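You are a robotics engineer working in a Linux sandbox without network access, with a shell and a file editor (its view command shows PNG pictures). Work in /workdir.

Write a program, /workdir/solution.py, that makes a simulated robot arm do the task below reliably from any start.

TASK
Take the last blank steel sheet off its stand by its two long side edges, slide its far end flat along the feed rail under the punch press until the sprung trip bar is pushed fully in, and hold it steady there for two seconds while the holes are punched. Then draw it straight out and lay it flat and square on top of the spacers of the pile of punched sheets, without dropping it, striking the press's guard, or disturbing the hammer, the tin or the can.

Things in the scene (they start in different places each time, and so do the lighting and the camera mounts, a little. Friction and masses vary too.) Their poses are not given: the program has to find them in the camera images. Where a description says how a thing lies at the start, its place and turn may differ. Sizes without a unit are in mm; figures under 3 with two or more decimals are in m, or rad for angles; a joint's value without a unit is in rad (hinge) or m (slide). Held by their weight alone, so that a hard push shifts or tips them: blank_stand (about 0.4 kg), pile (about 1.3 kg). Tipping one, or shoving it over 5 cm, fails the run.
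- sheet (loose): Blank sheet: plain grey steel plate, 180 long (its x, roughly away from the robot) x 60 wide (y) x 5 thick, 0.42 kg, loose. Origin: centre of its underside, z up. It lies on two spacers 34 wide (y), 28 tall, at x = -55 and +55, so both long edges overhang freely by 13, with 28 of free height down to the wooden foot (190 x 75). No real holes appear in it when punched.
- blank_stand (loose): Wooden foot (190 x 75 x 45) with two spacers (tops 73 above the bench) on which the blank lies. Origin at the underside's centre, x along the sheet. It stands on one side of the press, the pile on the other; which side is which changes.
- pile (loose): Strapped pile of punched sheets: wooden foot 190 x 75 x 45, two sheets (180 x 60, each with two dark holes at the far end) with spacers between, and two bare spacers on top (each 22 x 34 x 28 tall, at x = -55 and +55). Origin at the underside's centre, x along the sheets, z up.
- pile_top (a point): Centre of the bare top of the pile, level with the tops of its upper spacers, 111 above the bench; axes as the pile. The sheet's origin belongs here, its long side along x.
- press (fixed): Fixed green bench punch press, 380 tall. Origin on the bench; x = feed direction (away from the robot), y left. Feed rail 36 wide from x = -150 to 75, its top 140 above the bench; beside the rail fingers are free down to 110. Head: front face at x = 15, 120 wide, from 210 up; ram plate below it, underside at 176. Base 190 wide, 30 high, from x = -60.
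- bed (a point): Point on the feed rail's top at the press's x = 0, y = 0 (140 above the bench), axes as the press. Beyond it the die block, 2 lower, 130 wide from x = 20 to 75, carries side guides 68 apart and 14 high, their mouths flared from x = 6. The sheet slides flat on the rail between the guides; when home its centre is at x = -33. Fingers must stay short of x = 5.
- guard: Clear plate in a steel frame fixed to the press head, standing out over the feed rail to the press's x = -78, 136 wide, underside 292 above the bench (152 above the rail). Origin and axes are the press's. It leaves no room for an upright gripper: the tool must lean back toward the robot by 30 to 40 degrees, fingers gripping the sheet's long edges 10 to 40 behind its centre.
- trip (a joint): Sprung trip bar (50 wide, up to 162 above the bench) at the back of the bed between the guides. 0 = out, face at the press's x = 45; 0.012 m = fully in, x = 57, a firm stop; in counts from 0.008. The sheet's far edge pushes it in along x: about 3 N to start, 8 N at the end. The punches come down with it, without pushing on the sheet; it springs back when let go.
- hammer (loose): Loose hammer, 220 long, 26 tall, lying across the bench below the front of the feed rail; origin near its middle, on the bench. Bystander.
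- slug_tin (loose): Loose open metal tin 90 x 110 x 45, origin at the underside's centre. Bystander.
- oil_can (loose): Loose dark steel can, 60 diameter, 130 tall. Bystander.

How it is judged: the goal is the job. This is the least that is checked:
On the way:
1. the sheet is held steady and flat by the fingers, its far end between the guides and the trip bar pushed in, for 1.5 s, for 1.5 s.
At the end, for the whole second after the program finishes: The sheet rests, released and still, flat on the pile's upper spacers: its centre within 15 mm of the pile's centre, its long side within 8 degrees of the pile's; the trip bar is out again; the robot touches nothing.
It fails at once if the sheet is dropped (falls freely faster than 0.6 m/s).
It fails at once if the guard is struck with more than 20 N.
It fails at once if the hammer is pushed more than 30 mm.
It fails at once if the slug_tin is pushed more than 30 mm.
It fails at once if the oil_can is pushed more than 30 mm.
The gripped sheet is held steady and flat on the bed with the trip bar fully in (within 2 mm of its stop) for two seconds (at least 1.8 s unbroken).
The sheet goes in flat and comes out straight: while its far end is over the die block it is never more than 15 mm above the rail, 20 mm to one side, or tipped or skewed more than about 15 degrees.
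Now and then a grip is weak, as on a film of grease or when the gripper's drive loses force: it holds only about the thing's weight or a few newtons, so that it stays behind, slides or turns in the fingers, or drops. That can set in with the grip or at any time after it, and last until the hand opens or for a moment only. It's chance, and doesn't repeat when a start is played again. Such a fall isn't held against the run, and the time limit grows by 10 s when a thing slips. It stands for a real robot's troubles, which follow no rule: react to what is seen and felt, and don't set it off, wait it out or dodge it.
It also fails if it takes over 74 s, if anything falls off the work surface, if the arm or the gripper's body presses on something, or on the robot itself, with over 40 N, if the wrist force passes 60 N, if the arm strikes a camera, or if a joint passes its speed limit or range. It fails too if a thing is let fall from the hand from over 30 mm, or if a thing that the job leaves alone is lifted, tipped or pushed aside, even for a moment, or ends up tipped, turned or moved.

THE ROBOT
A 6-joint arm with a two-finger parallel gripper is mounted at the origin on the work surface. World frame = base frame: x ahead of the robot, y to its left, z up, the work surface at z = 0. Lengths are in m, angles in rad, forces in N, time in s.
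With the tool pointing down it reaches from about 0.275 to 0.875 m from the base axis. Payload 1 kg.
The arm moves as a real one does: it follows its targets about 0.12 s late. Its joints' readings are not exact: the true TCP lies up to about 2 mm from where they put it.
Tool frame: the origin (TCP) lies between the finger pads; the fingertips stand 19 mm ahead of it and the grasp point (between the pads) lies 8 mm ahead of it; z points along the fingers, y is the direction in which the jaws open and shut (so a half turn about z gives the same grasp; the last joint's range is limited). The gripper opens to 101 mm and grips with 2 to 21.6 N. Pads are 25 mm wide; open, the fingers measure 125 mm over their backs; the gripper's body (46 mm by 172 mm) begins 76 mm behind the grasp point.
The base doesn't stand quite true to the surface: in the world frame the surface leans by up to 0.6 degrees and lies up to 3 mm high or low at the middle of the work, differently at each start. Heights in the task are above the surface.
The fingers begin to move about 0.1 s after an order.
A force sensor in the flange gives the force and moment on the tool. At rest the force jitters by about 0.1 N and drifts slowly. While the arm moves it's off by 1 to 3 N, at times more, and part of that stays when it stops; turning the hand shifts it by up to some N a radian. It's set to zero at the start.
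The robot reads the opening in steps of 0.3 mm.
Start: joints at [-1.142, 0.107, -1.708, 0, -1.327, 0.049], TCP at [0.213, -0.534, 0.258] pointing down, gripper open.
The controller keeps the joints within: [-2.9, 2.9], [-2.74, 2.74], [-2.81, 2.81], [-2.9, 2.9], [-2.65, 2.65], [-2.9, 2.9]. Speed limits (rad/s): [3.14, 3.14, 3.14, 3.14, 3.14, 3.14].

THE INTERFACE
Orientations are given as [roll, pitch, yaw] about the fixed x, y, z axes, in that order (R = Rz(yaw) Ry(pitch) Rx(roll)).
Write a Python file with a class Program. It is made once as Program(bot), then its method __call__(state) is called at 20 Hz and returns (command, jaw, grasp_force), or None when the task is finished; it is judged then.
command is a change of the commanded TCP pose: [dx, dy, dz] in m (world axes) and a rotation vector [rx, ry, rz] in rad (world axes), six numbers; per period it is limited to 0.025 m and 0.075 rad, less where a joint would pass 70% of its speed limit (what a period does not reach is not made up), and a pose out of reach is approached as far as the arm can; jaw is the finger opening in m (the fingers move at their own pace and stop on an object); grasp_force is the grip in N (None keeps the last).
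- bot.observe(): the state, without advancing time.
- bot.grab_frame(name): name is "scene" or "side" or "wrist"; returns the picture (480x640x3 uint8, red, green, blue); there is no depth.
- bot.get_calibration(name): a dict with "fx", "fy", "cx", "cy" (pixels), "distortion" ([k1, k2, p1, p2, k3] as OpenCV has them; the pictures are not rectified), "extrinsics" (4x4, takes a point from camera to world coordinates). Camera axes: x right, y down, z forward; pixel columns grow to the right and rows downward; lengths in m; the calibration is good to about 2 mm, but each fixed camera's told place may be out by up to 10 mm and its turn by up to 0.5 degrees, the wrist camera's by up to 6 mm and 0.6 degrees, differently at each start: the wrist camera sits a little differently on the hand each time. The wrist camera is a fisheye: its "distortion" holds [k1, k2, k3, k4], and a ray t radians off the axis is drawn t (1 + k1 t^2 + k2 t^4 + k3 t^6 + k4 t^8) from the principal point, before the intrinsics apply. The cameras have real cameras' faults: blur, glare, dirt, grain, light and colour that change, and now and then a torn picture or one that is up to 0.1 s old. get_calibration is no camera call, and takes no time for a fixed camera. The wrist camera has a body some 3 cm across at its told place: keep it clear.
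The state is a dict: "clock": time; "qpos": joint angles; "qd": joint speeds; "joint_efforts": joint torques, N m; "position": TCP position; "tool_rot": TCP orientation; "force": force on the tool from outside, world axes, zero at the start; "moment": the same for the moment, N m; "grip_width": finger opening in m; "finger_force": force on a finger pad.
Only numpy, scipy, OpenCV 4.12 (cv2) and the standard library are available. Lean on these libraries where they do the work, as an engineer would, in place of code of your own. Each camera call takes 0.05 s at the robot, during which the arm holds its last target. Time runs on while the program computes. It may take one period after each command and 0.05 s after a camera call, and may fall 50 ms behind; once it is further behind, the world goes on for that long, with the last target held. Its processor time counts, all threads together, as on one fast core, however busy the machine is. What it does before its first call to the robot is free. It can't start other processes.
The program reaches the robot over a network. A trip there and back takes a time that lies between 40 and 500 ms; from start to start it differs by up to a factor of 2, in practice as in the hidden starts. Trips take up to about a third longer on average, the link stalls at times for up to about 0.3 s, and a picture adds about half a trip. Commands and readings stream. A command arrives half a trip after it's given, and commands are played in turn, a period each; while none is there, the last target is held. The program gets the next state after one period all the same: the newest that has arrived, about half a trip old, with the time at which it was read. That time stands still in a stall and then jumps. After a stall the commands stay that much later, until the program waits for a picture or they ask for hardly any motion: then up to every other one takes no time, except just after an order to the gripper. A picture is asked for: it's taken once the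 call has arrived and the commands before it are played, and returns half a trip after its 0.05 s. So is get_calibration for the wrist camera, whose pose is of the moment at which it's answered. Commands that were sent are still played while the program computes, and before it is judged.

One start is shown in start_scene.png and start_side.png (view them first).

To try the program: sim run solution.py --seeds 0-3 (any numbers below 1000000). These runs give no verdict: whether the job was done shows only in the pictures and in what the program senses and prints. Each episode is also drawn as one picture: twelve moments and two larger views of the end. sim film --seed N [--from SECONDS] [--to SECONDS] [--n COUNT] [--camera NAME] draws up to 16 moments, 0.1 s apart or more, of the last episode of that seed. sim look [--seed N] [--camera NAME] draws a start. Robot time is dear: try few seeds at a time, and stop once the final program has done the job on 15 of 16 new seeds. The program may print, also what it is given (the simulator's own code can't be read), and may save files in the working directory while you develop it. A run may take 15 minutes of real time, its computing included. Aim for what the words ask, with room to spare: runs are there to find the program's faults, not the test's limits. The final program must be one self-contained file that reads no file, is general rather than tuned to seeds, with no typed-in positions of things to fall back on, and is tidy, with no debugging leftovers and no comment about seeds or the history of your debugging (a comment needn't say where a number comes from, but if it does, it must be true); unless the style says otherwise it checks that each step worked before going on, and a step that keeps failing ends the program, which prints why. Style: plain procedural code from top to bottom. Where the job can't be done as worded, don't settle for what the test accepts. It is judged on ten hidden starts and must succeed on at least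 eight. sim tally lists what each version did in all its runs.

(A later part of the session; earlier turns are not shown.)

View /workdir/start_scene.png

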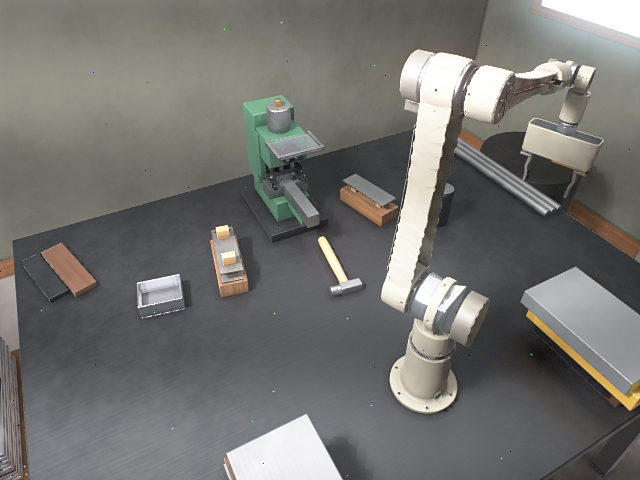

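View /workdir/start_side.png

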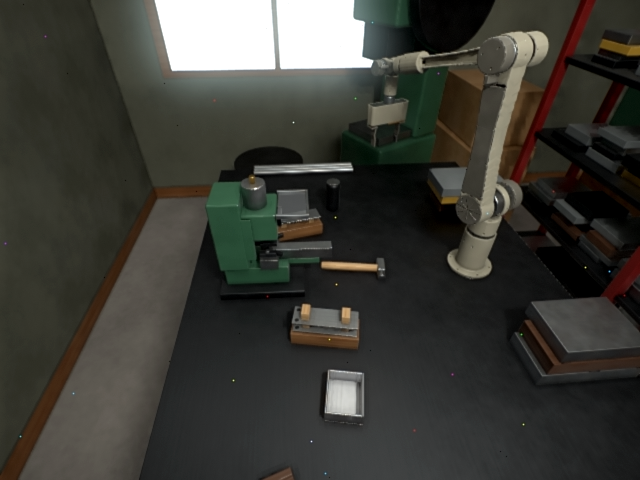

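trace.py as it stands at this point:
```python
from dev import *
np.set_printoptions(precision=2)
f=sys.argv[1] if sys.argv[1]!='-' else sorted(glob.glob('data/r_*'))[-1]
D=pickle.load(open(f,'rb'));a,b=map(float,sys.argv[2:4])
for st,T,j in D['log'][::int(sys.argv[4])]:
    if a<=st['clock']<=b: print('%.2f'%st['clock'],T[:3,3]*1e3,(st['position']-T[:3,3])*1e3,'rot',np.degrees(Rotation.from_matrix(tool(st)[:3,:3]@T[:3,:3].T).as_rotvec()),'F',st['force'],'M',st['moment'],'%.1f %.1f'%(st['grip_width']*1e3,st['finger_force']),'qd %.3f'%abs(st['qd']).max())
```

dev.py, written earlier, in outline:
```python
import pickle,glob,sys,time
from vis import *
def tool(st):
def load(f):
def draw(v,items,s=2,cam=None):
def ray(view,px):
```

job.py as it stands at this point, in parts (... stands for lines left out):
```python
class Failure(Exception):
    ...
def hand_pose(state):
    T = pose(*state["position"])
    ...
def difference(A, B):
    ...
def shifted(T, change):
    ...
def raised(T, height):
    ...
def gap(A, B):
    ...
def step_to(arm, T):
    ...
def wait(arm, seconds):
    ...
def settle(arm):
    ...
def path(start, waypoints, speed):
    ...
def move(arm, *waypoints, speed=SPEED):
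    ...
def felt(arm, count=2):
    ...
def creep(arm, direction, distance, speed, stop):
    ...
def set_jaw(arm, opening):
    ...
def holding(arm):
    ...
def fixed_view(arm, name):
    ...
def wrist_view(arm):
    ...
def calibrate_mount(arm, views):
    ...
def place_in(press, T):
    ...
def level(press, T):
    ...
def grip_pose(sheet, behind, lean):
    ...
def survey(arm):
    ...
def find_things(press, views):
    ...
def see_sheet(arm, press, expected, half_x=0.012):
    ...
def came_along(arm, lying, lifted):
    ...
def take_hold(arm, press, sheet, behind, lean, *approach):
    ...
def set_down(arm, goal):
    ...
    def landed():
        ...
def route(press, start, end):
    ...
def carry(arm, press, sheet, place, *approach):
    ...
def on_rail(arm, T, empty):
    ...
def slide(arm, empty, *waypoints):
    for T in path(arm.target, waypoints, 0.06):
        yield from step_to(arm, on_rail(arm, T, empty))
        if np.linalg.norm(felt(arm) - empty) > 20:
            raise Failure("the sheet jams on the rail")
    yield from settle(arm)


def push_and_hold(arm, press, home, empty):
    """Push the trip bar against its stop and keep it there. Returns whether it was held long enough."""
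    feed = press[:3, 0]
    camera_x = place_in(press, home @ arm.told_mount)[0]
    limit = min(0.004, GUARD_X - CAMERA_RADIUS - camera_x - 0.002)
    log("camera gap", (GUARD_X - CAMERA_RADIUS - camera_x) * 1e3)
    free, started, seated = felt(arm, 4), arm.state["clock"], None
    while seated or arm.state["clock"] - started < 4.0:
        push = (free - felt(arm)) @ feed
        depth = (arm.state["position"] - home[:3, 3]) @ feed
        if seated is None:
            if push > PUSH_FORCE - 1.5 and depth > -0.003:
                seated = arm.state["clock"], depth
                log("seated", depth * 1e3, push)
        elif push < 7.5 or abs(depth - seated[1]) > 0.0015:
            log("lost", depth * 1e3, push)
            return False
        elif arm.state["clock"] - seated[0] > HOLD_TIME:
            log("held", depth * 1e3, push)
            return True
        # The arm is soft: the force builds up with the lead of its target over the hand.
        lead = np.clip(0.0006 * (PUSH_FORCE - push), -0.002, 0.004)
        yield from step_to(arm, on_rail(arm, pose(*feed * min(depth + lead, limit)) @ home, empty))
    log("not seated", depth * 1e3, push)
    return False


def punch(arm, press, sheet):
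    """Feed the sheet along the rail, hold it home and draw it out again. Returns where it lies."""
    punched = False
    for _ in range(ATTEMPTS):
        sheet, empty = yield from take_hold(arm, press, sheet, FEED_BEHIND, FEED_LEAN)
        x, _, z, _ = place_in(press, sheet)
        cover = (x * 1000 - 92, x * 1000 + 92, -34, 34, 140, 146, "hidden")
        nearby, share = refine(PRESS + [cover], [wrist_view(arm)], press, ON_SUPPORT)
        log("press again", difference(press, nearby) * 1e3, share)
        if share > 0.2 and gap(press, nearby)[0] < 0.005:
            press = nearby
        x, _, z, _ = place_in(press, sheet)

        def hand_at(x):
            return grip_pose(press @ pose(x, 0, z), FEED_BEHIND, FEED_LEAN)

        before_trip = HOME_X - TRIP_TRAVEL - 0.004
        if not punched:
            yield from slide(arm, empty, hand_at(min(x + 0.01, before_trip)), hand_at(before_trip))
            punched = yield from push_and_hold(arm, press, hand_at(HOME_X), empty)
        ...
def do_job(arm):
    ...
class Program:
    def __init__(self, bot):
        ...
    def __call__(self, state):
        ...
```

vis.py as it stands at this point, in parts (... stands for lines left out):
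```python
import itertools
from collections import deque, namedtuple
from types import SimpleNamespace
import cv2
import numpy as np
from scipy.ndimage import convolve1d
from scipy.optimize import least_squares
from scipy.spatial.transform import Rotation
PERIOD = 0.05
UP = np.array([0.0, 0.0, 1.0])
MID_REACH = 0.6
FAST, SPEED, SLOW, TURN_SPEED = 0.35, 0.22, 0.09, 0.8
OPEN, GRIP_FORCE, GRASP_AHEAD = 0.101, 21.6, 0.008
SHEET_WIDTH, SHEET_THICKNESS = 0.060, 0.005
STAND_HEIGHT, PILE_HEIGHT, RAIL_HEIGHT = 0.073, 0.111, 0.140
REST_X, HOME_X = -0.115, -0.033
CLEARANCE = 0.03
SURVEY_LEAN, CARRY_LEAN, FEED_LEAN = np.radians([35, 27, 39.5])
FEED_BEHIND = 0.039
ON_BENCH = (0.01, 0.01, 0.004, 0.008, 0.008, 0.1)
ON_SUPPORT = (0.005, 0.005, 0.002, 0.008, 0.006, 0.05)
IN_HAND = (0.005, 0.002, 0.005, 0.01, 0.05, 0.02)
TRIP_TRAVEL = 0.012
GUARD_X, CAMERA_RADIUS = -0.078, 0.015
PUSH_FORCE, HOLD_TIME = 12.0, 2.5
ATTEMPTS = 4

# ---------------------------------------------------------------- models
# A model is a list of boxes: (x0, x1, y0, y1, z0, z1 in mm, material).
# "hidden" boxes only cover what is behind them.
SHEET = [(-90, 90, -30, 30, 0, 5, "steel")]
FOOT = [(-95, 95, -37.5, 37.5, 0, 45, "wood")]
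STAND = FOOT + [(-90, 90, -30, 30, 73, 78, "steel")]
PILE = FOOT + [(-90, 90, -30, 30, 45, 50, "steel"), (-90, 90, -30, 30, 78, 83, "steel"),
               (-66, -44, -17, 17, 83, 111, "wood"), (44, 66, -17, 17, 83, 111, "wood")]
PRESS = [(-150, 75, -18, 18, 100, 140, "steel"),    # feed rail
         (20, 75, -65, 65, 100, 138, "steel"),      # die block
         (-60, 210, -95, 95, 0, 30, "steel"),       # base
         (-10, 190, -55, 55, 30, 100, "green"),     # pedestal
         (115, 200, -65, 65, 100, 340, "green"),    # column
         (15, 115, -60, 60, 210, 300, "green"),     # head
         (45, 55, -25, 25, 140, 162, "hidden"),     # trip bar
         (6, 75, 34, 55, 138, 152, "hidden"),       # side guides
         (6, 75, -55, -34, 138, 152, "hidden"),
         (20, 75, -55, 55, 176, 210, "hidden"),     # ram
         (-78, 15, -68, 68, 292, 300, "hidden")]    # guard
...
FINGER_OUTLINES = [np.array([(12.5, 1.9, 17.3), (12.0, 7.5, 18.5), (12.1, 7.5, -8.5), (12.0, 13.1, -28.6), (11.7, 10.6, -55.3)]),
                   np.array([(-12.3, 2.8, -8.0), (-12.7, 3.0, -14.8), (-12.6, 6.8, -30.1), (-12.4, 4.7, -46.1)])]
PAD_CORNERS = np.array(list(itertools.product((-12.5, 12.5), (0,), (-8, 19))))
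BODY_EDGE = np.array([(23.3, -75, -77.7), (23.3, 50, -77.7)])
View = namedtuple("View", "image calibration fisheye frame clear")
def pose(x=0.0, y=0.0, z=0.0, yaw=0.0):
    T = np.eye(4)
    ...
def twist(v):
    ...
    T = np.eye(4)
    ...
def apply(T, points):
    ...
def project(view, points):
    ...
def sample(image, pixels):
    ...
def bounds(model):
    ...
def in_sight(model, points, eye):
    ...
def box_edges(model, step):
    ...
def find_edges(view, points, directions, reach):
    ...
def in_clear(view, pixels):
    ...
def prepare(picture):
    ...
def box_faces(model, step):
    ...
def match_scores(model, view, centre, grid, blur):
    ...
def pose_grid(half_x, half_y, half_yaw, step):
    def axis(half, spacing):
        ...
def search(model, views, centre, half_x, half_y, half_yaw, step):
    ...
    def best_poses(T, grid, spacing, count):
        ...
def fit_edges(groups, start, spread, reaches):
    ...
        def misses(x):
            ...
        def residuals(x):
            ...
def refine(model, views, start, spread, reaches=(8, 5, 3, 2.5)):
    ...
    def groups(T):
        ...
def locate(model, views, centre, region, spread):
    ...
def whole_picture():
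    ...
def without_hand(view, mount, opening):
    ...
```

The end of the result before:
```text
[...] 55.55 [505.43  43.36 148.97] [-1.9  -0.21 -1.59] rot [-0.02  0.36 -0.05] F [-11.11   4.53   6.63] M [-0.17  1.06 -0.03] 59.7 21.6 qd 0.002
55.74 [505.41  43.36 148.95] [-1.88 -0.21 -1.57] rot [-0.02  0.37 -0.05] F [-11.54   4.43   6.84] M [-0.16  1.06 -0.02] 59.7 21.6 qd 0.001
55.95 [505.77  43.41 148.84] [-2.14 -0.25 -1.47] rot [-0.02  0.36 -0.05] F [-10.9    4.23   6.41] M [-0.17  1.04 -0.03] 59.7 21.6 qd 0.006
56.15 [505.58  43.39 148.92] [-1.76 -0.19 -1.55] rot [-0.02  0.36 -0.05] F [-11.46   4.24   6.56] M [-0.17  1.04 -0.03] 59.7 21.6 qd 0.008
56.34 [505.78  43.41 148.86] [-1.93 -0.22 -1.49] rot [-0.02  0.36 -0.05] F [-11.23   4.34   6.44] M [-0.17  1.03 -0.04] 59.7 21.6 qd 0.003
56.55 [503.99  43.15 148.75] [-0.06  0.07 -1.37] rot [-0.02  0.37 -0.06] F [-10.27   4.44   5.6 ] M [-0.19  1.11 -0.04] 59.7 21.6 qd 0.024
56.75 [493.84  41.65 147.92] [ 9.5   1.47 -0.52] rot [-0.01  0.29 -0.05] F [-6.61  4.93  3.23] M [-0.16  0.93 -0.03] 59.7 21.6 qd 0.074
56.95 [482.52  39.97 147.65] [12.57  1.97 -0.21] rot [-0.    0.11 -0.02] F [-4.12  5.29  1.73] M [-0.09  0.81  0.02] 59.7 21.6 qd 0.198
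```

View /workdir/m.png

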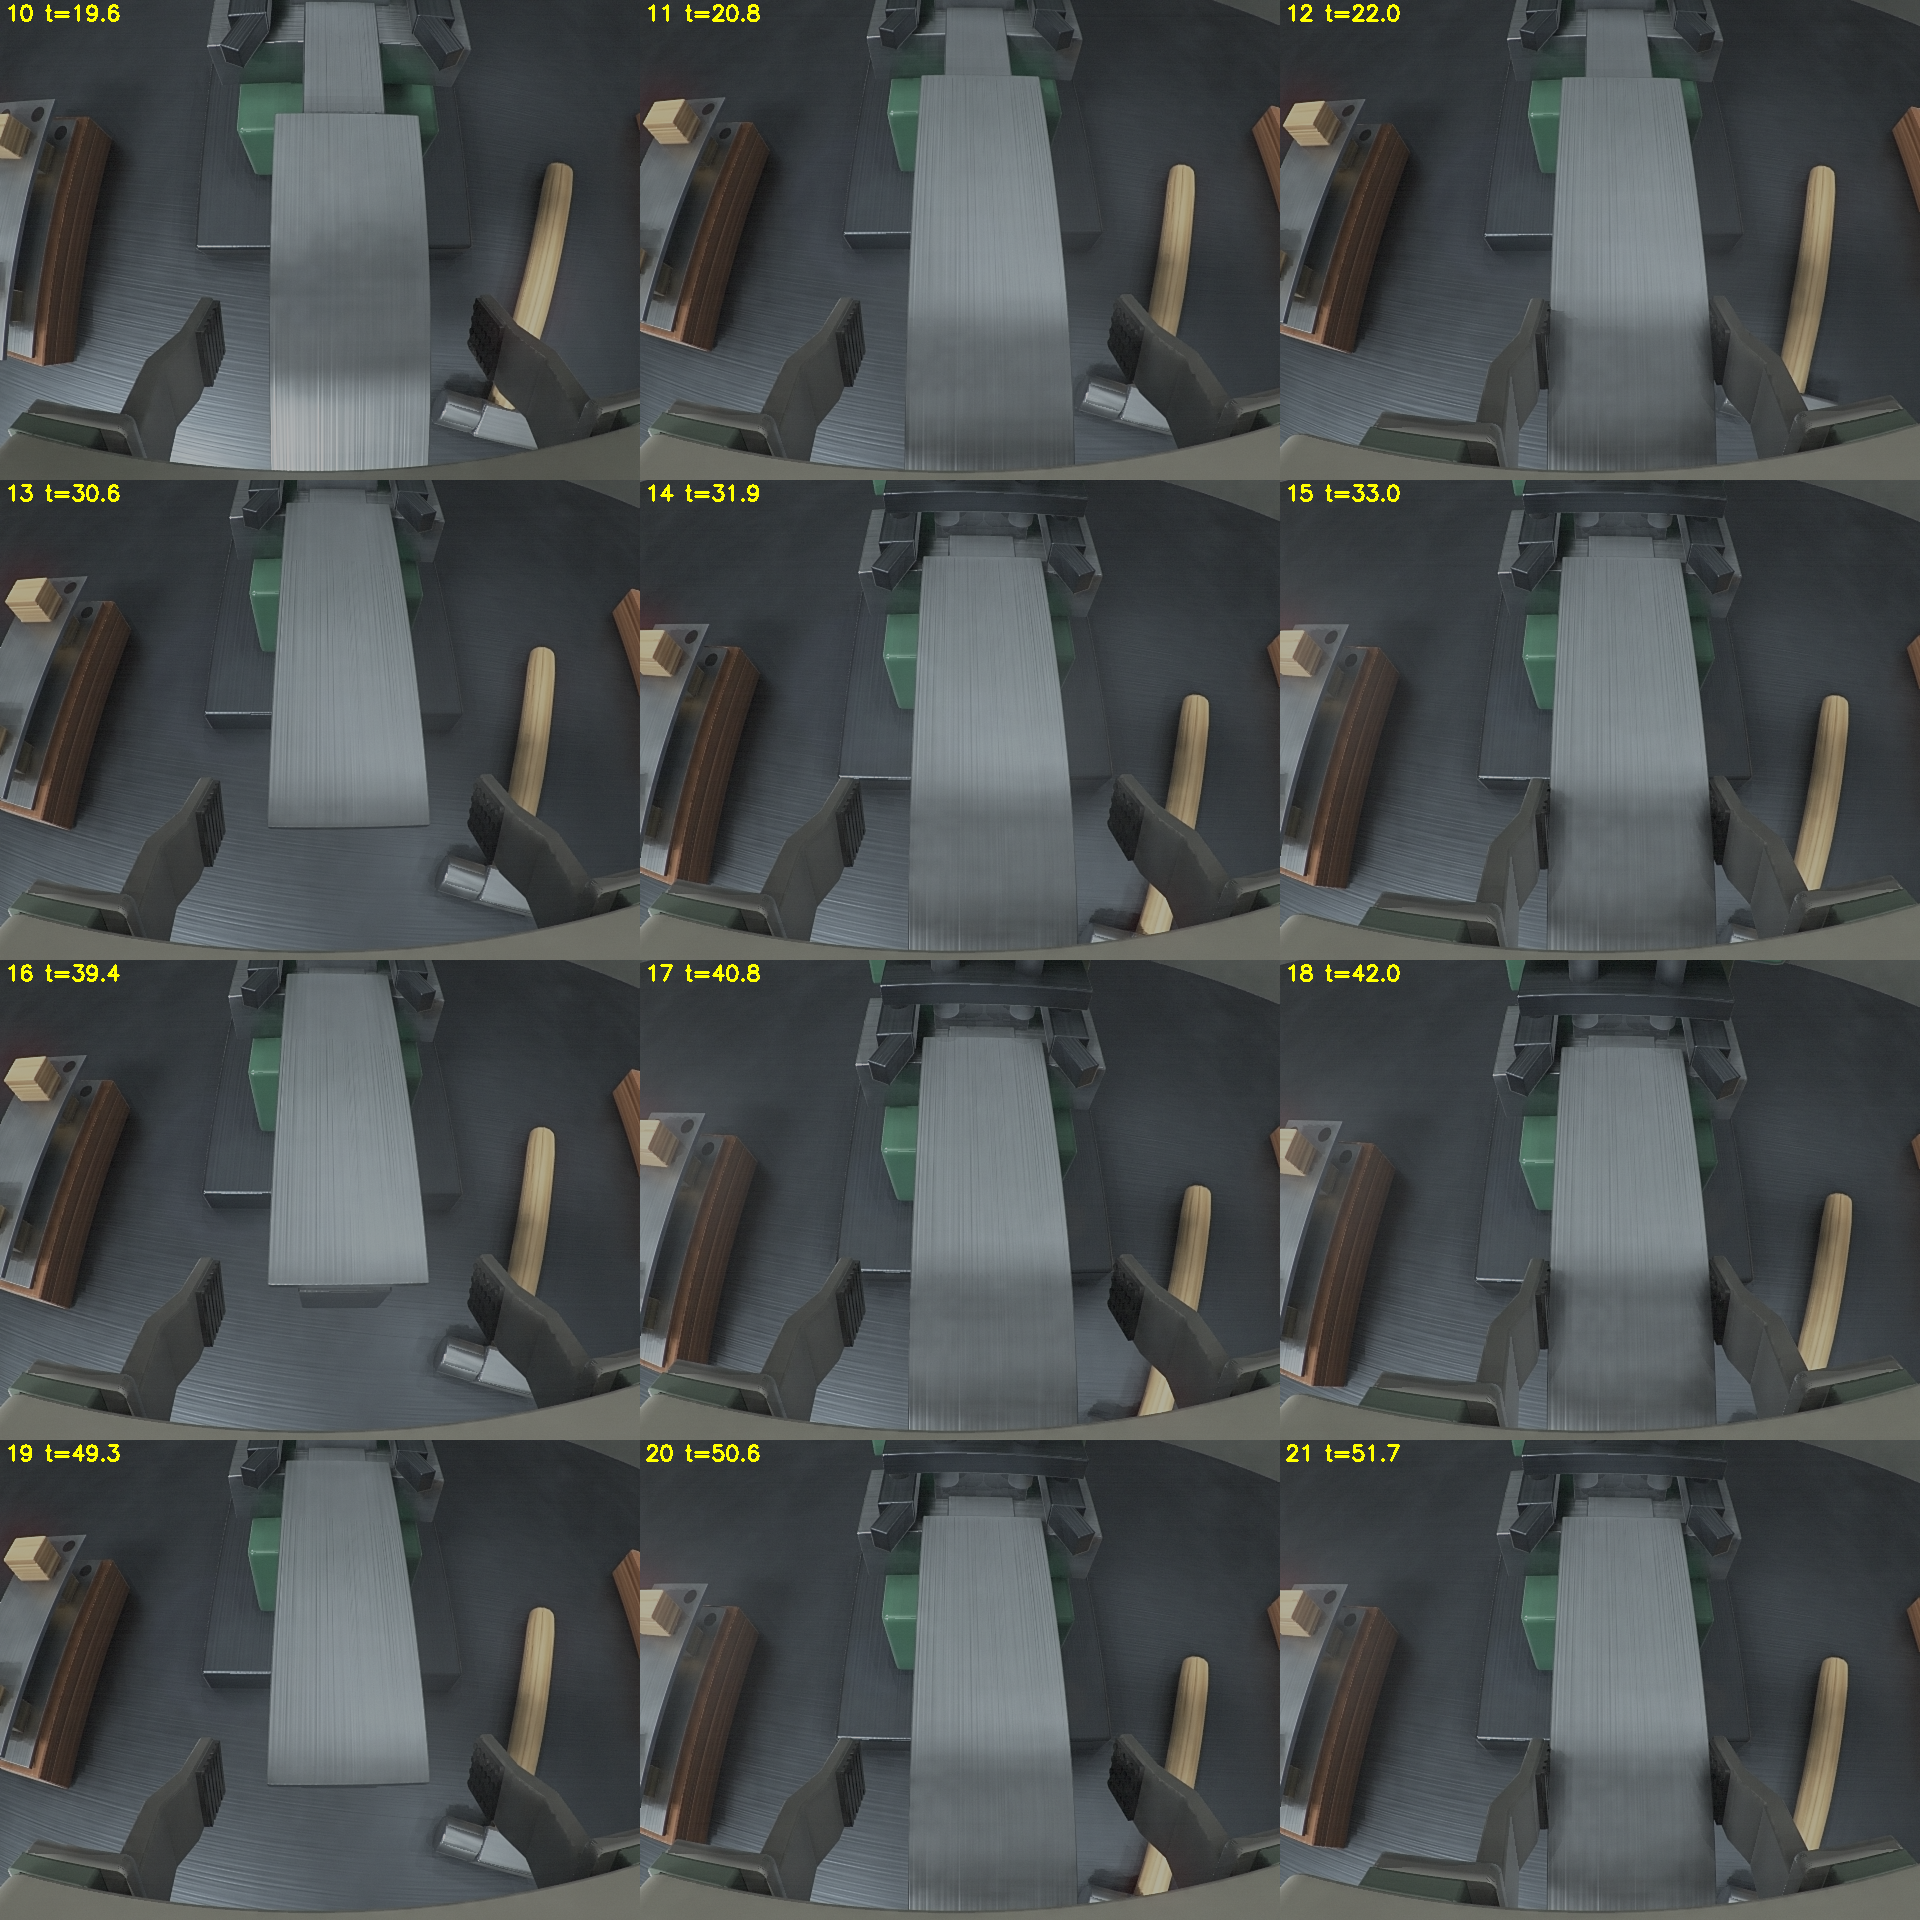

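```bash
cd /workdir; python3 - <<'E'
s=open('job.py').read()
a=s.index("def push_and_hold");b=s.index("def punch")
s=s[:a]+'''def push_and_hold(arm, press, home, empty):
    """Push the trip bar against its stop and keep it there. Returns whether it was held long enough."""
    feed = press[:3, 0]
    room = GUARD_X - CAMERA_RADIUS - place_in(press, home @ arm.told_mount)[0]
    limit = min(0.003, room - 0.002)
    log("camera gap", room * 1e3)
    advance = (arm.target - home)[:3, 3] @ feed
    home = raised(home, (hand_pose(arm.state) - pose(*feed * advance) @ home)[2, 3])
    free, give, seated, waited = felt(arm, 4), 0.0, None, 0.0
    while waited < 0.8:
        push = (free - felt(arm, 3)) @ feed
        offset = difference(home, hand_pose(arm.state))
        depth = offset[:3] @ feed
        if seated is None:
            if push > PUSH_FORCE and depth > -0.003:
                seated = arm.state["clock"], depth
                log("seated", depth * 1e3, push, np.degrees(give), advance * 1e3)
        elif push < TRIP_FORCE or abs(depth - seated[1]) > 0.0015:
            log("lost", depth * 1e3, push)
            return False
        elif arm.state["clock"] - seated[0] > HOLD_TIME:
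            log("held", depth * 1e3, push)
            return True
        if arm.fresh and push < PUSH_FORCE - (1.0 if seated else 0.0):
            advance = min(advance + (0.012 if advance < -0.002 else 0.003) * PERIOD, limit)
            waited += PERIOD * (advance == limit and not seated)
            # The wrist gives under the load; turning its target the other way keeps the sheet flat.
            give = np.clip(give - 0.12 * offset[3:] @ home[:3, 1], -0.025, 0.025)
        elif not seated:
            waited += PERIOD
        bent = pose(z=-WRIST_LENGTH) @ twist(np.r_[0, 0, 0, 0, give, 0]) @ pose(z=WRIST_LENGTH)
        yield from step_to(arm, pose(*feed * advance) @ home @ bent)
    log("not seated", depth * 1e3, push)
    return False


'''+s[b:]
s=s.replace("def push_and_hold(arm, press, home, empty)","def push_and_hold(arm, press, home)").replace("hand_at(HOME_X), empty)","hand_at(HOME_X))")
open('job.py','w').write(s)
s=open('vis.py').read()
s=s.replace("PUSH_FORCE, HOLD_TIME = 12.0, 2.5","TRIP_FORCE, PUSH_FORCE, HOLD_TIME = 8.0, 11.0, 2.6\nWRIST_LENGTH = 0.283")
open('vis.py','w').write(s)
E
cat vis.py job.py rec.py > try.py; sim run try.py --seeds 0-2
```

```text
seed 0: ran (29.72 s, 1.56 s of it while the program computed)
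  peaks (forces smoothed over 0.04 s; joint_speed as a share of its limit): {'wrist_N': 25.1, 'joint_speed': 0.7}
  printed:
    0.00 coarse press [ 0.613 -0.038  0.   ] 0.557
    3.36 resync 9.286 0.768
    5.62 resync 2.219 0.03
    7.26 mount [ 1.328 -2.408  2.356] [0.32, 0.36, 0.22]
    7.26 press [ 0.62  -0.033  0.003] [-0.64  -0.125 -6.901] 0.494 0.533
    7.26 side -1 [ 0.576 -0.275 -0.001] share 0.5 score 0.438
    7.26 side 1 [0.604 0.284 0.004] share 0.535 score 0.618
    7.26 sheet [ 0.569 -0.276  0.075] [-0.661 -0.022  6.056] 0.573
    12.40 see [ 0.97  -0.534 -1.566  0.563  0.105 -0.07 ] 0.717 0.889
    13.76 grip 0.06 21.6 [-6.607 -3.695 -3.057]
    14.57 in hand [ 0.201 -0.119  0.112  0.628 -3.087  0.861] 0.897
    18.43 touch True 0.32 2.574
    19.33 see [ 1.638  0.345  0.362  0.329 -0.425  2.493] 0.676 0.717
    20.68 see [ 0.366  0.833  0.008  0.572 -0.288  0.097] 0.694 0.619
    21.85 grip 0.06 21.597 [-4.606 -2.541 -3.625]
    21.85 press again [ 1.052  0.577 -1.084 -0.869 -2.69   5.346] 0.503
    23.73 camera gap 5.742
    25.52 seated -1.375 11.382 0.151 0.197
    28.12 held -1.254 14.433
    Stopped: the sheet jams on the rail.
    saved data/r_179922416504.pkl
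seed 1: ran (46.33 s, 1.96 s of it while the program computed)
  peaks (forces smoothed over 0.04 s; joint_speed as a share of its limit): {'wrist_N': 24.28, 'joint_speed': 0.62}
  printed:
    0.00 coarse press [0.576 0.06  0.   ] 0.64
    3.27 resync 9.337 0.761
    6.83 mount [0.652 4.157 1.548] [0.63, 0.63, 0.47]
    6.83 press [ 0.581  0.052 -0.003] [-0.697 -0.172  8.04 ] 0.527 0.489
    6.83 side -1 [ 0.628 -0.306 -0.004] share 0.275 score 0.493
    6.83 side 1 [0.503 0.279 0.   ] share 0.674 score 0.78
    6.83 sheet [ 0.614 -0.296  0.069] [-0.698 -0.209  4.732] 0.666
    12.50 see [-2.648  0.163  0.995 -0.035 -0.275 -1.199] 0.756 0.891
    13.63 grip 0.06 21.599 [-0.54   5.405  1.62 ]
    14.53 in hand [-0.307  0.549  0.473 -0.225  4.245 -0.942] 1.0
    18.52 touch True 2.211 2.844
    19.42 see [ 0.182 -0.128  2.151 -0.362 -1.028 -2.279] 0.722 0.926
    20.68 see [ 0.805  0.818  0.545 -0.544  0.938 -1.59 ] 0.758 0.639
    21.77 grip 0.06 21.6 [-1.672  5.185  1.762]
    21.77 press again [-0.004  0.641  0.68  -4.044 -2.107  3.144] 0.503
    23.62 camera gap 5.743
    25.87 seated -0.088 11.541 0.305 1.549
    28.51 held 0.324 15.463
    31.12 see [-30.224  -4.48   -0.716   0.416   1.625  -1.401] 0.761 0.635
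    32.31 see [-0.161 -0.751  0.496 -0.056 -0.114  1.302] 0.719 0.918
    33.48 grip 0.06 21.6 [-0.775  5.166  1.472]
    34.42 in hand [ -0.693  -0.243 -12.743   0.364  -2.217   0.466] 0.991
    34.42 in hand [ -0.688  -0.24  -12.731   0.38   -2.226   0.439] 0.991
    The sheet slipped on lifting; gripping again.
    35.96 touch True -4.977 2.745
    37.26 see [ 0.106  0.002  0.633 -0.187 -0.781  0.061] 0.724 0.91
    38.35 grip 0.06 21.6 [-0.196  5.348  1.596]
    39.20 in hand [-0.421 -0.035 -0.395  0.046 -0.298 -0.18 ] 0.927
    42.79 touch True -0.199 2.861
    43.74 see [ 0.561  1.115 -0.93   0.086 -0.343  0.811] 0.745 0.956
    44.79 see [ 0.421  0.124 -1.571  0.132 -0.9   -0.032] 0.797 0.971
    Done: the sheet is punched and lies on the pile.
    saved data/r_179922418613.pkl
seed 2: ran (29.58 s, 1.59 s of it while the program computed)
  peaks (forces smoothed over 0.04 s; joint_speed as a share of its limit): {'wrist_N': 26.47, 'joint_speed': 0.5}
  printed:
    0.00 coarse press [0.663 0.039 0.   ] 0.622
    3.28 resync 9.432 0.772
    6.88 mount [ 2.814 -0.191  0.281] [0.87, 0.87, 0.87]
    6.88 press [ 0.665  0.028 -0.002] [-0.416 -0.761  3.165] 0.484 0.38
    6.88 side -1 [ 0.617 -0.228 -0.003] share 0.443 score 0.71
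    6.88 side 1 [ 0.606  0.232 -0.004] share 0.451 score 0.506
    6.88 sheet [0.605 0.233 0.074] [-0.497 -0.787  4.028] 0.946
    10.01 see [-2.517  0.394 -0.381  0.39  -0.363  2.26 ] 0.768 0.993
    11.10 grip 0.06 21.6 [-0.459  2.037  0.044]
    11.90 in hand [-1.806 -1.256 -7.553 -0.129 -6.163  1.659] 0.744
    11.90 in hand [-0.729 -0.182 -4.54  -0.024 11.551 -2.899] 0.804
    The sheet slipped on lifting; gripping again.
    12.87 touch True 4.948 6.996
    14.27 see [ 0.357  0.972  0.085  0.273 -0.416  1.91 ] 0.766 0.993
    15.51 grip 0.06 21.6 [-0.949  2.301  0.526]
    16.31 in hand [-0.965 -0.596 -0.464 -0.368  5.642 -2.692] 0.852
    19.95 touch True 2.201 2.652
    20.85 see [ 1.107 -0.05   2.095 -0.235 -0.75   1.477] 0.735 0.775
    22.31 see [-0.492  0.809  0.021  0.034  0.305 -2.572] 0.778 0.675
    23.51 grip 0.06 21.6 [-1.162  2.016  0.753]
    23.51 press again [ 1.844  1.34   0.012 -0.208 -0.446 -0.948] 0.402
    25.84 camera gap 5.747
    27.99 not seated -4.915 11.902
    The trip bar was not held in; gripping again.
    Stopped: the sheet jams on the rail.
    saved data/r_179922416851.pkl
seed 0 drawn, picture: /workdir/pics/film_12_0.png
seed 1 drawn, picture: /workdir/pics/film_12_1.png
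seed 2 drawn, picture: /workdir/pics/film_12_2.png
3 run
```

```bash
cd /workdir; python3 trace.py data/r_179922416504.pkl 23.6 30 3; echo; python3 trace.py data/r_179922418613.pkl 27.9 30.4 2; echo; python3 trace.py data/r_179922416851.pkl 25.8 30 3
cat > t12.py <<'E'
from dev import *
V=load('data/r_179922416851.pkl');M=V[8]['mount'];v=V[4];v['view']=without_hand(v['view']._replace(frame=tool(v['st'])@M),M,.101);ims=[]
for r,s in search(PRESS,[v['view']],pose(.663,.039,0,.03),.036,.03,.12,.006)+[(pose(.654,.028,0,.05),0)]:
    T,q=refine(PRESS,[v['view']],r,ON_BENCH);print(r[:3,3],s,T[:3,3],q);ims.append(draw(v,[(PRESS,T)],3)[:900,550:1400])
cv2.imwrite('m.png',np.hstack([ims[0],ims[-1]])[...,::-1])
E
python3 t12.py
```

View /workdir/m.png

```text
23.68 [528.13 -19.52 150.96] [-0.15  0.02 -0.21] rot [-0.03  0.01  0.02] F [-6.07 -2.72 -3.82] M [ 0.07  0.85 -0.02] 59.7 21.6 qd 0.004
23.82 [529.93 -19.73 150.77] [-1.92  0.22 -0.02] rot [-0.03  0.01  0.02] F [-6.13 -2.54 -4.18] M [ 0.07  0.86 -0.03] 59.7 21.6 qd 0.002
23.97 [531.71 -19.94 150.78] [-2.95  0.37 -0.03] rot [-0.04 -0.01  0.04] F [-5.94 -2.33 -4.24] M [ 0.07  0.88 -0.03] 59.7 21.6 qd 0.037
24.12 [533.48 -20.14 150.77] [-2.89  0.39 -0.03] rot [-0.03 -0.01  0.02] F [-7.89 -1.34 -1.82] M [0.17 0.93 0.05] 59.7 21.6 qd 0.033
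24.27 [535.31 -20.35 150.82] [-3.23  0.44 -0.08] rot [-0.02  0.04 -0.01] F [-9.34 -1.35 -1.36] M [0.17 1.07 0.01] 59.7 21.6 qd 0.033
24.43 [537.14 -20.57 150.86] [-3.17  0.41 -0.12] rot [-0.02  0.05 -0.01] F [-10.33  -1.43  -0.4 ] M [0.19 1.13 0.01] 59.7 21.6 qd 0.036
24.57 [538.98 -20.78 150.91] [-3.39  0.43 -0.17] rot [-0.02  0.07 -0.02] F [-11.19  -0.69  -0.14] M [0.21 1.16 0.03] 59.7 21.6 qd 0.035
24.72 [540.83 -20.99 150.97] [-3.54  0.44 -0.24] rot [-0.01  0.1  -0.04] F [-12.63  -0.76   0.12] M [0.23 1.22 0.03] 59.7 21.6 qd 0.032
24.87 [542.69 -21.2  151.04] [-3.7   0.45 -0.31] rot [-0.01  0.12 -0.05] F [-13.07  -0.57   0.67] M [0.25 1.27 0.04] 59.7 21.6 qd 0.036
25.02 [543.21 -21.26 151.11] [-2.54  0.31 -0.39] rot [-0.01  0.15 -0.06] F [-13.78  -0.28   1.46] M [0.26 1.31 0.05] 59.7 21.6 qd 0.036
25.17 [543.74 -21.32 151.18] [-1.83  0.23 -0.46] rot [-0.01  0.17 -0.07] F [-14.15  -0.24   1.34] M [0.29 1.34 0.05] 59.7 21.6 qd 0.012
25.32 [544.26 -21.38 151.25] [-1.86  0.22 -0.53] rot [-0.01  0.18 -0.07] F [-14.37  -0.26   1.68] M [0.3  1.36 0.05] 59.7 21.6 qd 0.008
25.47 [544.79 -21.44 151.32] [-2.12  0.25 -0.6 ] rot [-0.01  0.22 -0.08] F [-16.09   0.25   3.15] M [0.39 1.49 0.1 ] 59.7 21.6 qd 0.014
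25.62 [544.79 -21.44 151.32] [-2.16  0.08 -0.61] rot [-0.01  0.28 -0.16] F [-17.9    2.17   6.86] M [0.65 2.18 0.22] 59.7 21.6 qd 0.211
25.77 [544.79 -21.44 151.32] [-2.21 -0.12 -0.56] rot [-0.06  0.35 -0.17] F [-13.18  -1.07  -0.94] M [ 0.18  1.93 -0.12] 59.7 21.6 qd 0.086
25.92 [544.79 -21.44 151.32] [-2.2  -0.16 -0.58] rot [-0.08  0.34 -0.15] F [-19.3   -1.55   1.46] M [-0.03  1.28 -0.21] 59.7 21.6 qd 0.211
26.07 [544.79 -21.44 151.32] [-2.   -0.29 -0.62] rot [-0.07  0.26 -0.12] F [-24.7    0.94  11.69] M [0.28 1.38 0.04] 59.7 21.6 qd 0.114
26.22 [544.79 -21.44 151.32] [-2.06 -0.46 -0.63] rot [-0.1   0.31 -0.12] F [-28.27   2.91  14.  ] M [0.63 1.83 0.32] 59.7 21.6 qd 0.139
26.37 [544.79 -21.44 151.32] [-2.24 -0.47 -0.59] rot [-0.11  0.37 -0.16] F [-18.86   1.72   7.11] M [0.63 2.58 0.19] 59.7 21.6 qd 0.304
26.52 [544.79 -21.44 151.32] [-2.19 -0.46 -0.57] rot [-0.1   0.34 -0.16] F [-13.33  -1.82  -2.36] M [-0.02  1.64 -0.26] 59.7 21.6 qd 0.163
26.67 [544.79 -21.44 151.32] [-1.97 -0.52 -0.63] rot [-0.09  0.27 -0.12] F [-20.88   0.36   6.99] M [ 0.1   1.3  -0.08] 59.7 21.6 qd 0.088
26.82 [544.79 -21.44 151.32] [-2.08 -0.59 -0.62] rot [-0.12  0.32 -0.13] F [-26.5   -0.02   9.33] M [0.26 1.32 0.06] 59.7 21.6 qd 0.110
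26.92 [544.79 -21.44 151.32] [-2.16 -0.48 -0.59] rot [-0.1   0.33 -0.16] F [-13.61  -0.63   0.19] M [ 0.14  1.92 -0.14] 59.7 21.6 qd 0.086
26.92 [544.79 -21.44 151.32] [-2.16 -0.48 -0.59] rot [-0.1   0.33 -0.16] F [-13.61  -0.63   0.19] M [ 0.14  1.92 -0.14] 59.7 21.6 qd 0.086
27.27 [544.79 -21.44 151.32] [-1.99 -0.62 -0.61] rot [-0.11  0.29 -0.12] F [-15.04   0.37   3.06] M [0.37 1.87 0.08] 59.7 21.6 qd 0.201
27.42 [544.79 -21.44 151.32] [-2.1  -0.62 -0.59] rot [-0.12  0.33 -0.14] F [-17.21  -2.4   -0.36] M [-0.    1.23 -0.13] 59.7 21.6 qd 0.127
27.57 [544.79 -21.44 151.32] [-2.26 -0.52 -0.61] rot [-0.11  0.36 -0.17] F [-22.12  -0.31   4.95] M [ 0.08  1.45 -0.15] 59.7 21.6 qd 0.164
27.72 [544.79 -21.44 151.32] [-2.12 -0.53 -0.63] rot [-0.1   0.31 -0.15] F [-20.38   1.53   7.62] M [ 0.29  1.83 -0.01] 59.7 21.6 qd 0.129
27.87 [544.79 -21.44 151.32] [-1.99 -0.63 -0.64] rot [-0.11  0.28 -0.12] F [-21.33   1.83  10.01] M [0.49 1.9  0.18] 59.7 21.6 qd 0.170
28.02 [544.79 -21.44 151.32] [-2.1  -0.64 -0.57] rot [-0.12  0.34 -0.15] F [-13.82  -0.58  -0.14] M [ 0.25  1.94 -0.04] 59.7 21.6 qd 0.160
28.17 [544.47 -21.41 153.32] [-1.96 -0.59 -2.59] rot [-0.11  0.38 -0.18] F [-19.65  -1.9    1.29] M [-0.08  1.29 -0.25] 59.7 21.6 qd 0.159
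28.32 [542.62 -21.19 153.31] [ 0.04 -0.8  -2.61] rot [-0.09  0.32 -0.14] F [-21.2    0.77   6.79] M [ 0.16  1.4  -0.08] 59.7 21.6 qd 0.153

27.92 [506.56  44.33 148.6 ] [-2.35 -0.76 -1.33] rot [-0.12  0.47 -0.03] F [-17.12   5.1   12.83] M [-0.    1.71  0.23] 59.7 21.6 qd 0.302
28.02 [506.56  44.33 148.6 ] [-2.43 -0.72 -1.3 ] rot [-0.11  0.49 -0.04] F [-14.41   4.01   7.33] M [-0.24  1.5  -0.02] 59.7 21.6 qd 0.272
28.12 [506.56  44.33 148.6 ] [-2.64 -0.78 -1.29] rot [-0.13  0.53 -0.04] F [-12.58   4.8    7.6 ] M [-0.13  1.93  0.13] 59.7 21.6 qd 0.019
28.22 [506.56  44.33 148.6 ] [-2.37 -0.75 -1.28] rot [-0.12  0.45 -0.03] F [-11.09   3.97   3.44] M [-0.26  1.41 -0.01] 59.7 21.6 qd 0.029
28.32 [506.56  44.33 148.6 ] [-2.46 -0.75 -1.32] rot [-0.12  0.5  -0.04] F [-20.84   3.56  15.29] M [-0.07  1.55  0.14] 59.7 21.6 qd 0.130
28.42 [506.56  44.33 148.6 ] [-2.52 -0.79 -1.26] rot [-0.13  0.55 -0.04] F [-11.8    4.46   6.12] M [-0.15  1.98  0.13] 59.7 21.6 qd 0.214
28.51 [506.51  44.32 150.6 ] [-2.24 -0.71 -3.33] rot [-0.11  0.45 -0.04] F [-18.83   3.69  14.98] M [-0.13  1.44  0.07] 59.7 21.6 qd 0.168
28.62 [505.6   44.19 148.39] [-1.68 -0.65 -1.05] rot [-0.13  0.56 -0.04] F [-11.92   4.45   4.63] M [-0.21  1.92  0.07] 59.7 21.6 qd 0.050
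28.72 [502.63  43.76 149.26] [ 1.5  -0.19 -1.94] rot [-0.12  0.45 -0.03] F [-10.69   3.44   3.05] M [-0.19  1.15 -0.01] 59.7 21.6 qd 0.041
28.81 [497.6   43.03 148.78] [ 6.44  0.54 -1.47] rot [-0.11  0.44 -0.03] F [-10.13   4.64   5.65] M [-0.1   1.5   0.08] 59.7 21.6 qd 0.025
28.92 [491.72  42.18 147.7 ] [10.41  1.14 -0.36] rot [-0.09  0.31 -0.02] F [-6.71  4.65  1.3 ] M [-0.15  1.18  0.04] 59.7 21.6 qd 0.111
29.02 [485.78  41.32 147.44] [12.45  1.45 -0.07] rot [-0.08  0.2  -0.01] F [-4.8   5.2   0.87] M [-0.1   1.11  0.09] 59.7 21.6 qd 0.185
29.12 [479.84  40.46 147.12] [13.3   1.59  0.27] rot [-0.06  0.03  0.01] F [-3.    5.84 -0.4 ] M [-0.07  1.02  0.12] 59.7 21.6 qd 0.200
29.22 [473.91  39.6  146.66] [13.69  1.47  0.78] rot [-0.05 -0.07 -0.  ] F [-1.9   5.53 -1.98] M [-0.13  0.93  0.06] 59.7 21.6 qd 0.224
29.32 [467.97  38.74 146.71] [13.66  1.63  0.77] rot [-0.04 -0.11  0.01] F [-1.42  5.09 -1.64] M [-0.12  0.91  0.08] 59.7 21.6 qd 0.222
29.42 [462.03  37.88 146.83] [13.77  1.76  0.68] rot [-0.03 -0.16  0.03] F [-0.99  5.86 -1.43] M [-0.13  0.88  0.08] 59.7 21.6 qd 0.226
29.52 [456.09  37.02 146.86] [13.73  1.87  0.71] rot [-0.03 -0.16  0.04] F [-0.99  5.59 -1.61] M [-0.15  0.86  0.08] 59.7 21.6 qd 0.235
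29.62 [450.16  36.17 146.9 ] [13.63  1.94  0.71] rot [-0.03 -0.16  0.05] F [-0.96  5.25 -1.53] M [-0.15  0.86  0.08] 59.7 21.6 qd 0.240
29.72 [444.22  35.31 147.04] [13.61  1.98  0.62] rot [-0.03 -0.16  0.05] F [-0.99  5.51 -1.09] M [-0.15  0.84  0.08] 59.7 21.6 qd 0.247
29.82 [438.28  34.45 146.97] [13.61  2.01  0.73] rot [-0.02 -0.16  0.05] F [-1.3   5.47 -1.66] M [-0.16  0.83  0.09] 59.7 21.6 qd 0.254
29.92 [432.39  33.59 147.31] [13.53  2.01  0.46] rot [-0.02 -0.15  0.04] F [-1.14  4.76 -0.91] M [-0.16  0.81  0.09] 59.7 21.6 qd 0.261
30.02 [427.22  32.85 147.23] [12.79  1.9   0.58] rot [-0.01 -0.15  0.04] F [-0.89  5.48 -1.43] M [-0.16  0.79  0.08] 59.7 21.6 qd 0.268
30.12 [423.98  32.38 147.31] [10.02  1.51  0.55] rot [-0.01 -0.12  0.03] F [-1.48  5.52 -1.12] M [-0.17  0.79  0.09] 59.7 21.6 qd 0.268
30.22 [422.85  32.22 147.25] [5.9  0.92 0.65] rot [-0.01 -0.12  0.03] F [-1.21  5.83 -1.26] M [-0.17  0.78  0.09] 59.7 21.6 qd 0.221
30.32 [422.73  32.2  147.39] [2.39 0.42 0.55] rot [-0.   -0.11  0.03] F [-1.51  5.6  -0.97] M [-0.16  0.78  0.09] 59.7 21.6 qd 0.127

25.84 [572.33  25.32 147.37] [-2.18 -0.26 -0.11] rot [-0.06  0.29 -0.02] F [-7.5   1.93  3.19] M [0.09 0.88 0.06] 59.7 21.6 qd 0.003
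25.99 [574.47  25.44 147.69] [-4.33 -0.38 -0.43] rot [-0.06  0.38 -0.02] F [-7.76  1.44  3.32] M [0.09 0.87 0.07] 59.7 21.6 qd 0.003
26.14 [576.53  25.55 147.94] [-4.69 -0.41 -0.69] rot [-0.05  0.34 -0.02] F [-9.86  1.43  5.59] M [0.09 0.93 0.08] 59.7 21.6 qd 0.029
26.29 [578.49  25.66 148.1 ] [-4.87 -0.44 -0.86] rot [-0.06  0.35 -0.03] F [-10.77   1.46   6.13] M [0.12 1.   0.09] 59.7 21.6 qd 0.031
26.44 [580.6   25.78 148.39] [-6.44 -0.66 -1.27] rot [-0.15  0.6  -0.02] F [-10.84   2.67   7.07] M [0.02 1.73 0.09] 59.7 21.6 qd 0.123
26.59 [582.09  25.86 148.66] [-6.56 -0.84 -1.84] rot [-0.2   0.72 -0.01] F [-15.14   0.87   7.78] M [-0.23  1.33 -0.15] 59.7 21.6 qd 0.185
26.74 [582.09  25.86 148.66] [-4.97 -0.83 -1.95] rot [-0.21  0.7  -0.01] F [-18.04   1.53  13.84] M [-0.06  1.66  0.01] 59.7 21.6 qd 0.112
26.89 [582.79  25.9  148.76] [-4.64 -0.84 -2.22] rot [-0.17  0.64 -0.04] F [-16.02   0.87  10.3 ] M [-0.23  1.22 -0.18] 59.7 21.6 qd 0.159
27.04 [585.    26.02 149.14] [-6.87 -1.01 -2.63] rot [-0.25  0.84  0.02] F [-16.7   -0.56   5.15] M [-0.28  1.15 -0.13] 59.7 21.6 qd 0.220
27.19 [586.48  26.1  149.4 ] [-7.56 -1.11 -3.02] rot [-0.25  0.96 -0.03] F [-13.76  -0.93   1.12] M [-0.35  1.37 -0.22] 59.7 21.6 qd 0.094
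27.34 [586.48  26.1  149.4 ] [-5.7  -1.05 -3.07] rot [-0.19  0.81 -0.06] F [-25.15   2.53  18.33] M [0.3  1.54 0.32] 59.7 21.6 qd 0.122
27.49 [586.48  26.1  149.4 ] [-4.72 -1.   -3.13] rot [-0.22  0.76 -0.01] F [-24.06   1.26  16.94] M [0.09 1.3  0.14] 59.7 21.6 qd 0.080
27.64 [587.15  26.14 149.47] [-5.01 -1.01 -3.21] rot [-0.25  0.77  0.02] F [-13.67   1.96   8.38] M [-0.11  1.65  0.01] 59.7 21.6 qd 0.045
27.79 [588.75  26.23 149.7 ] [-6.54 -1.12 -3.45] rot [-0.27  0.83  0.03] F [-9.2   1.87  3.91] M [-0.06  1.73  0.08] 59.7 21.6 qd 0.224
27.94 [589.19  26.25 149.83] [-6.47 -1.08 -3.64] rot [-0.22  0.92 -0.05] F [-12.94   1.53   5.13] M [-0.2   1.6  -0.13] 59.7 21.6 qd 0.095
28.09 [587.48  26.16 148.33] [-3.48 -0.92 -2.31] rot [-0.22  0.79 -0.02] F [-14.41   1.68   7.92] M [-0.18  1.45 -0.11] 59.7 21.6 qd 0.057
[0.6814 0.0306 0.    ] 0.5149123668670654 [ 0.6832  0.0294 -0.0015] 0.31428155351533066
[0.6963 0.031  0.    ] 0.5046708583831787 [ 0.6939  0.0299 -0.0018] 0.25113767321725955
[0.6663 0.0301 0.    ] 0.4838297963142395 [ 0.6646  0.0281 -0.002 ] 0.3630987774071764
[0.654 0.028 0.   ] 0 [ 0.6536  0.0275 -0.0022] 0.4631540399150164
```

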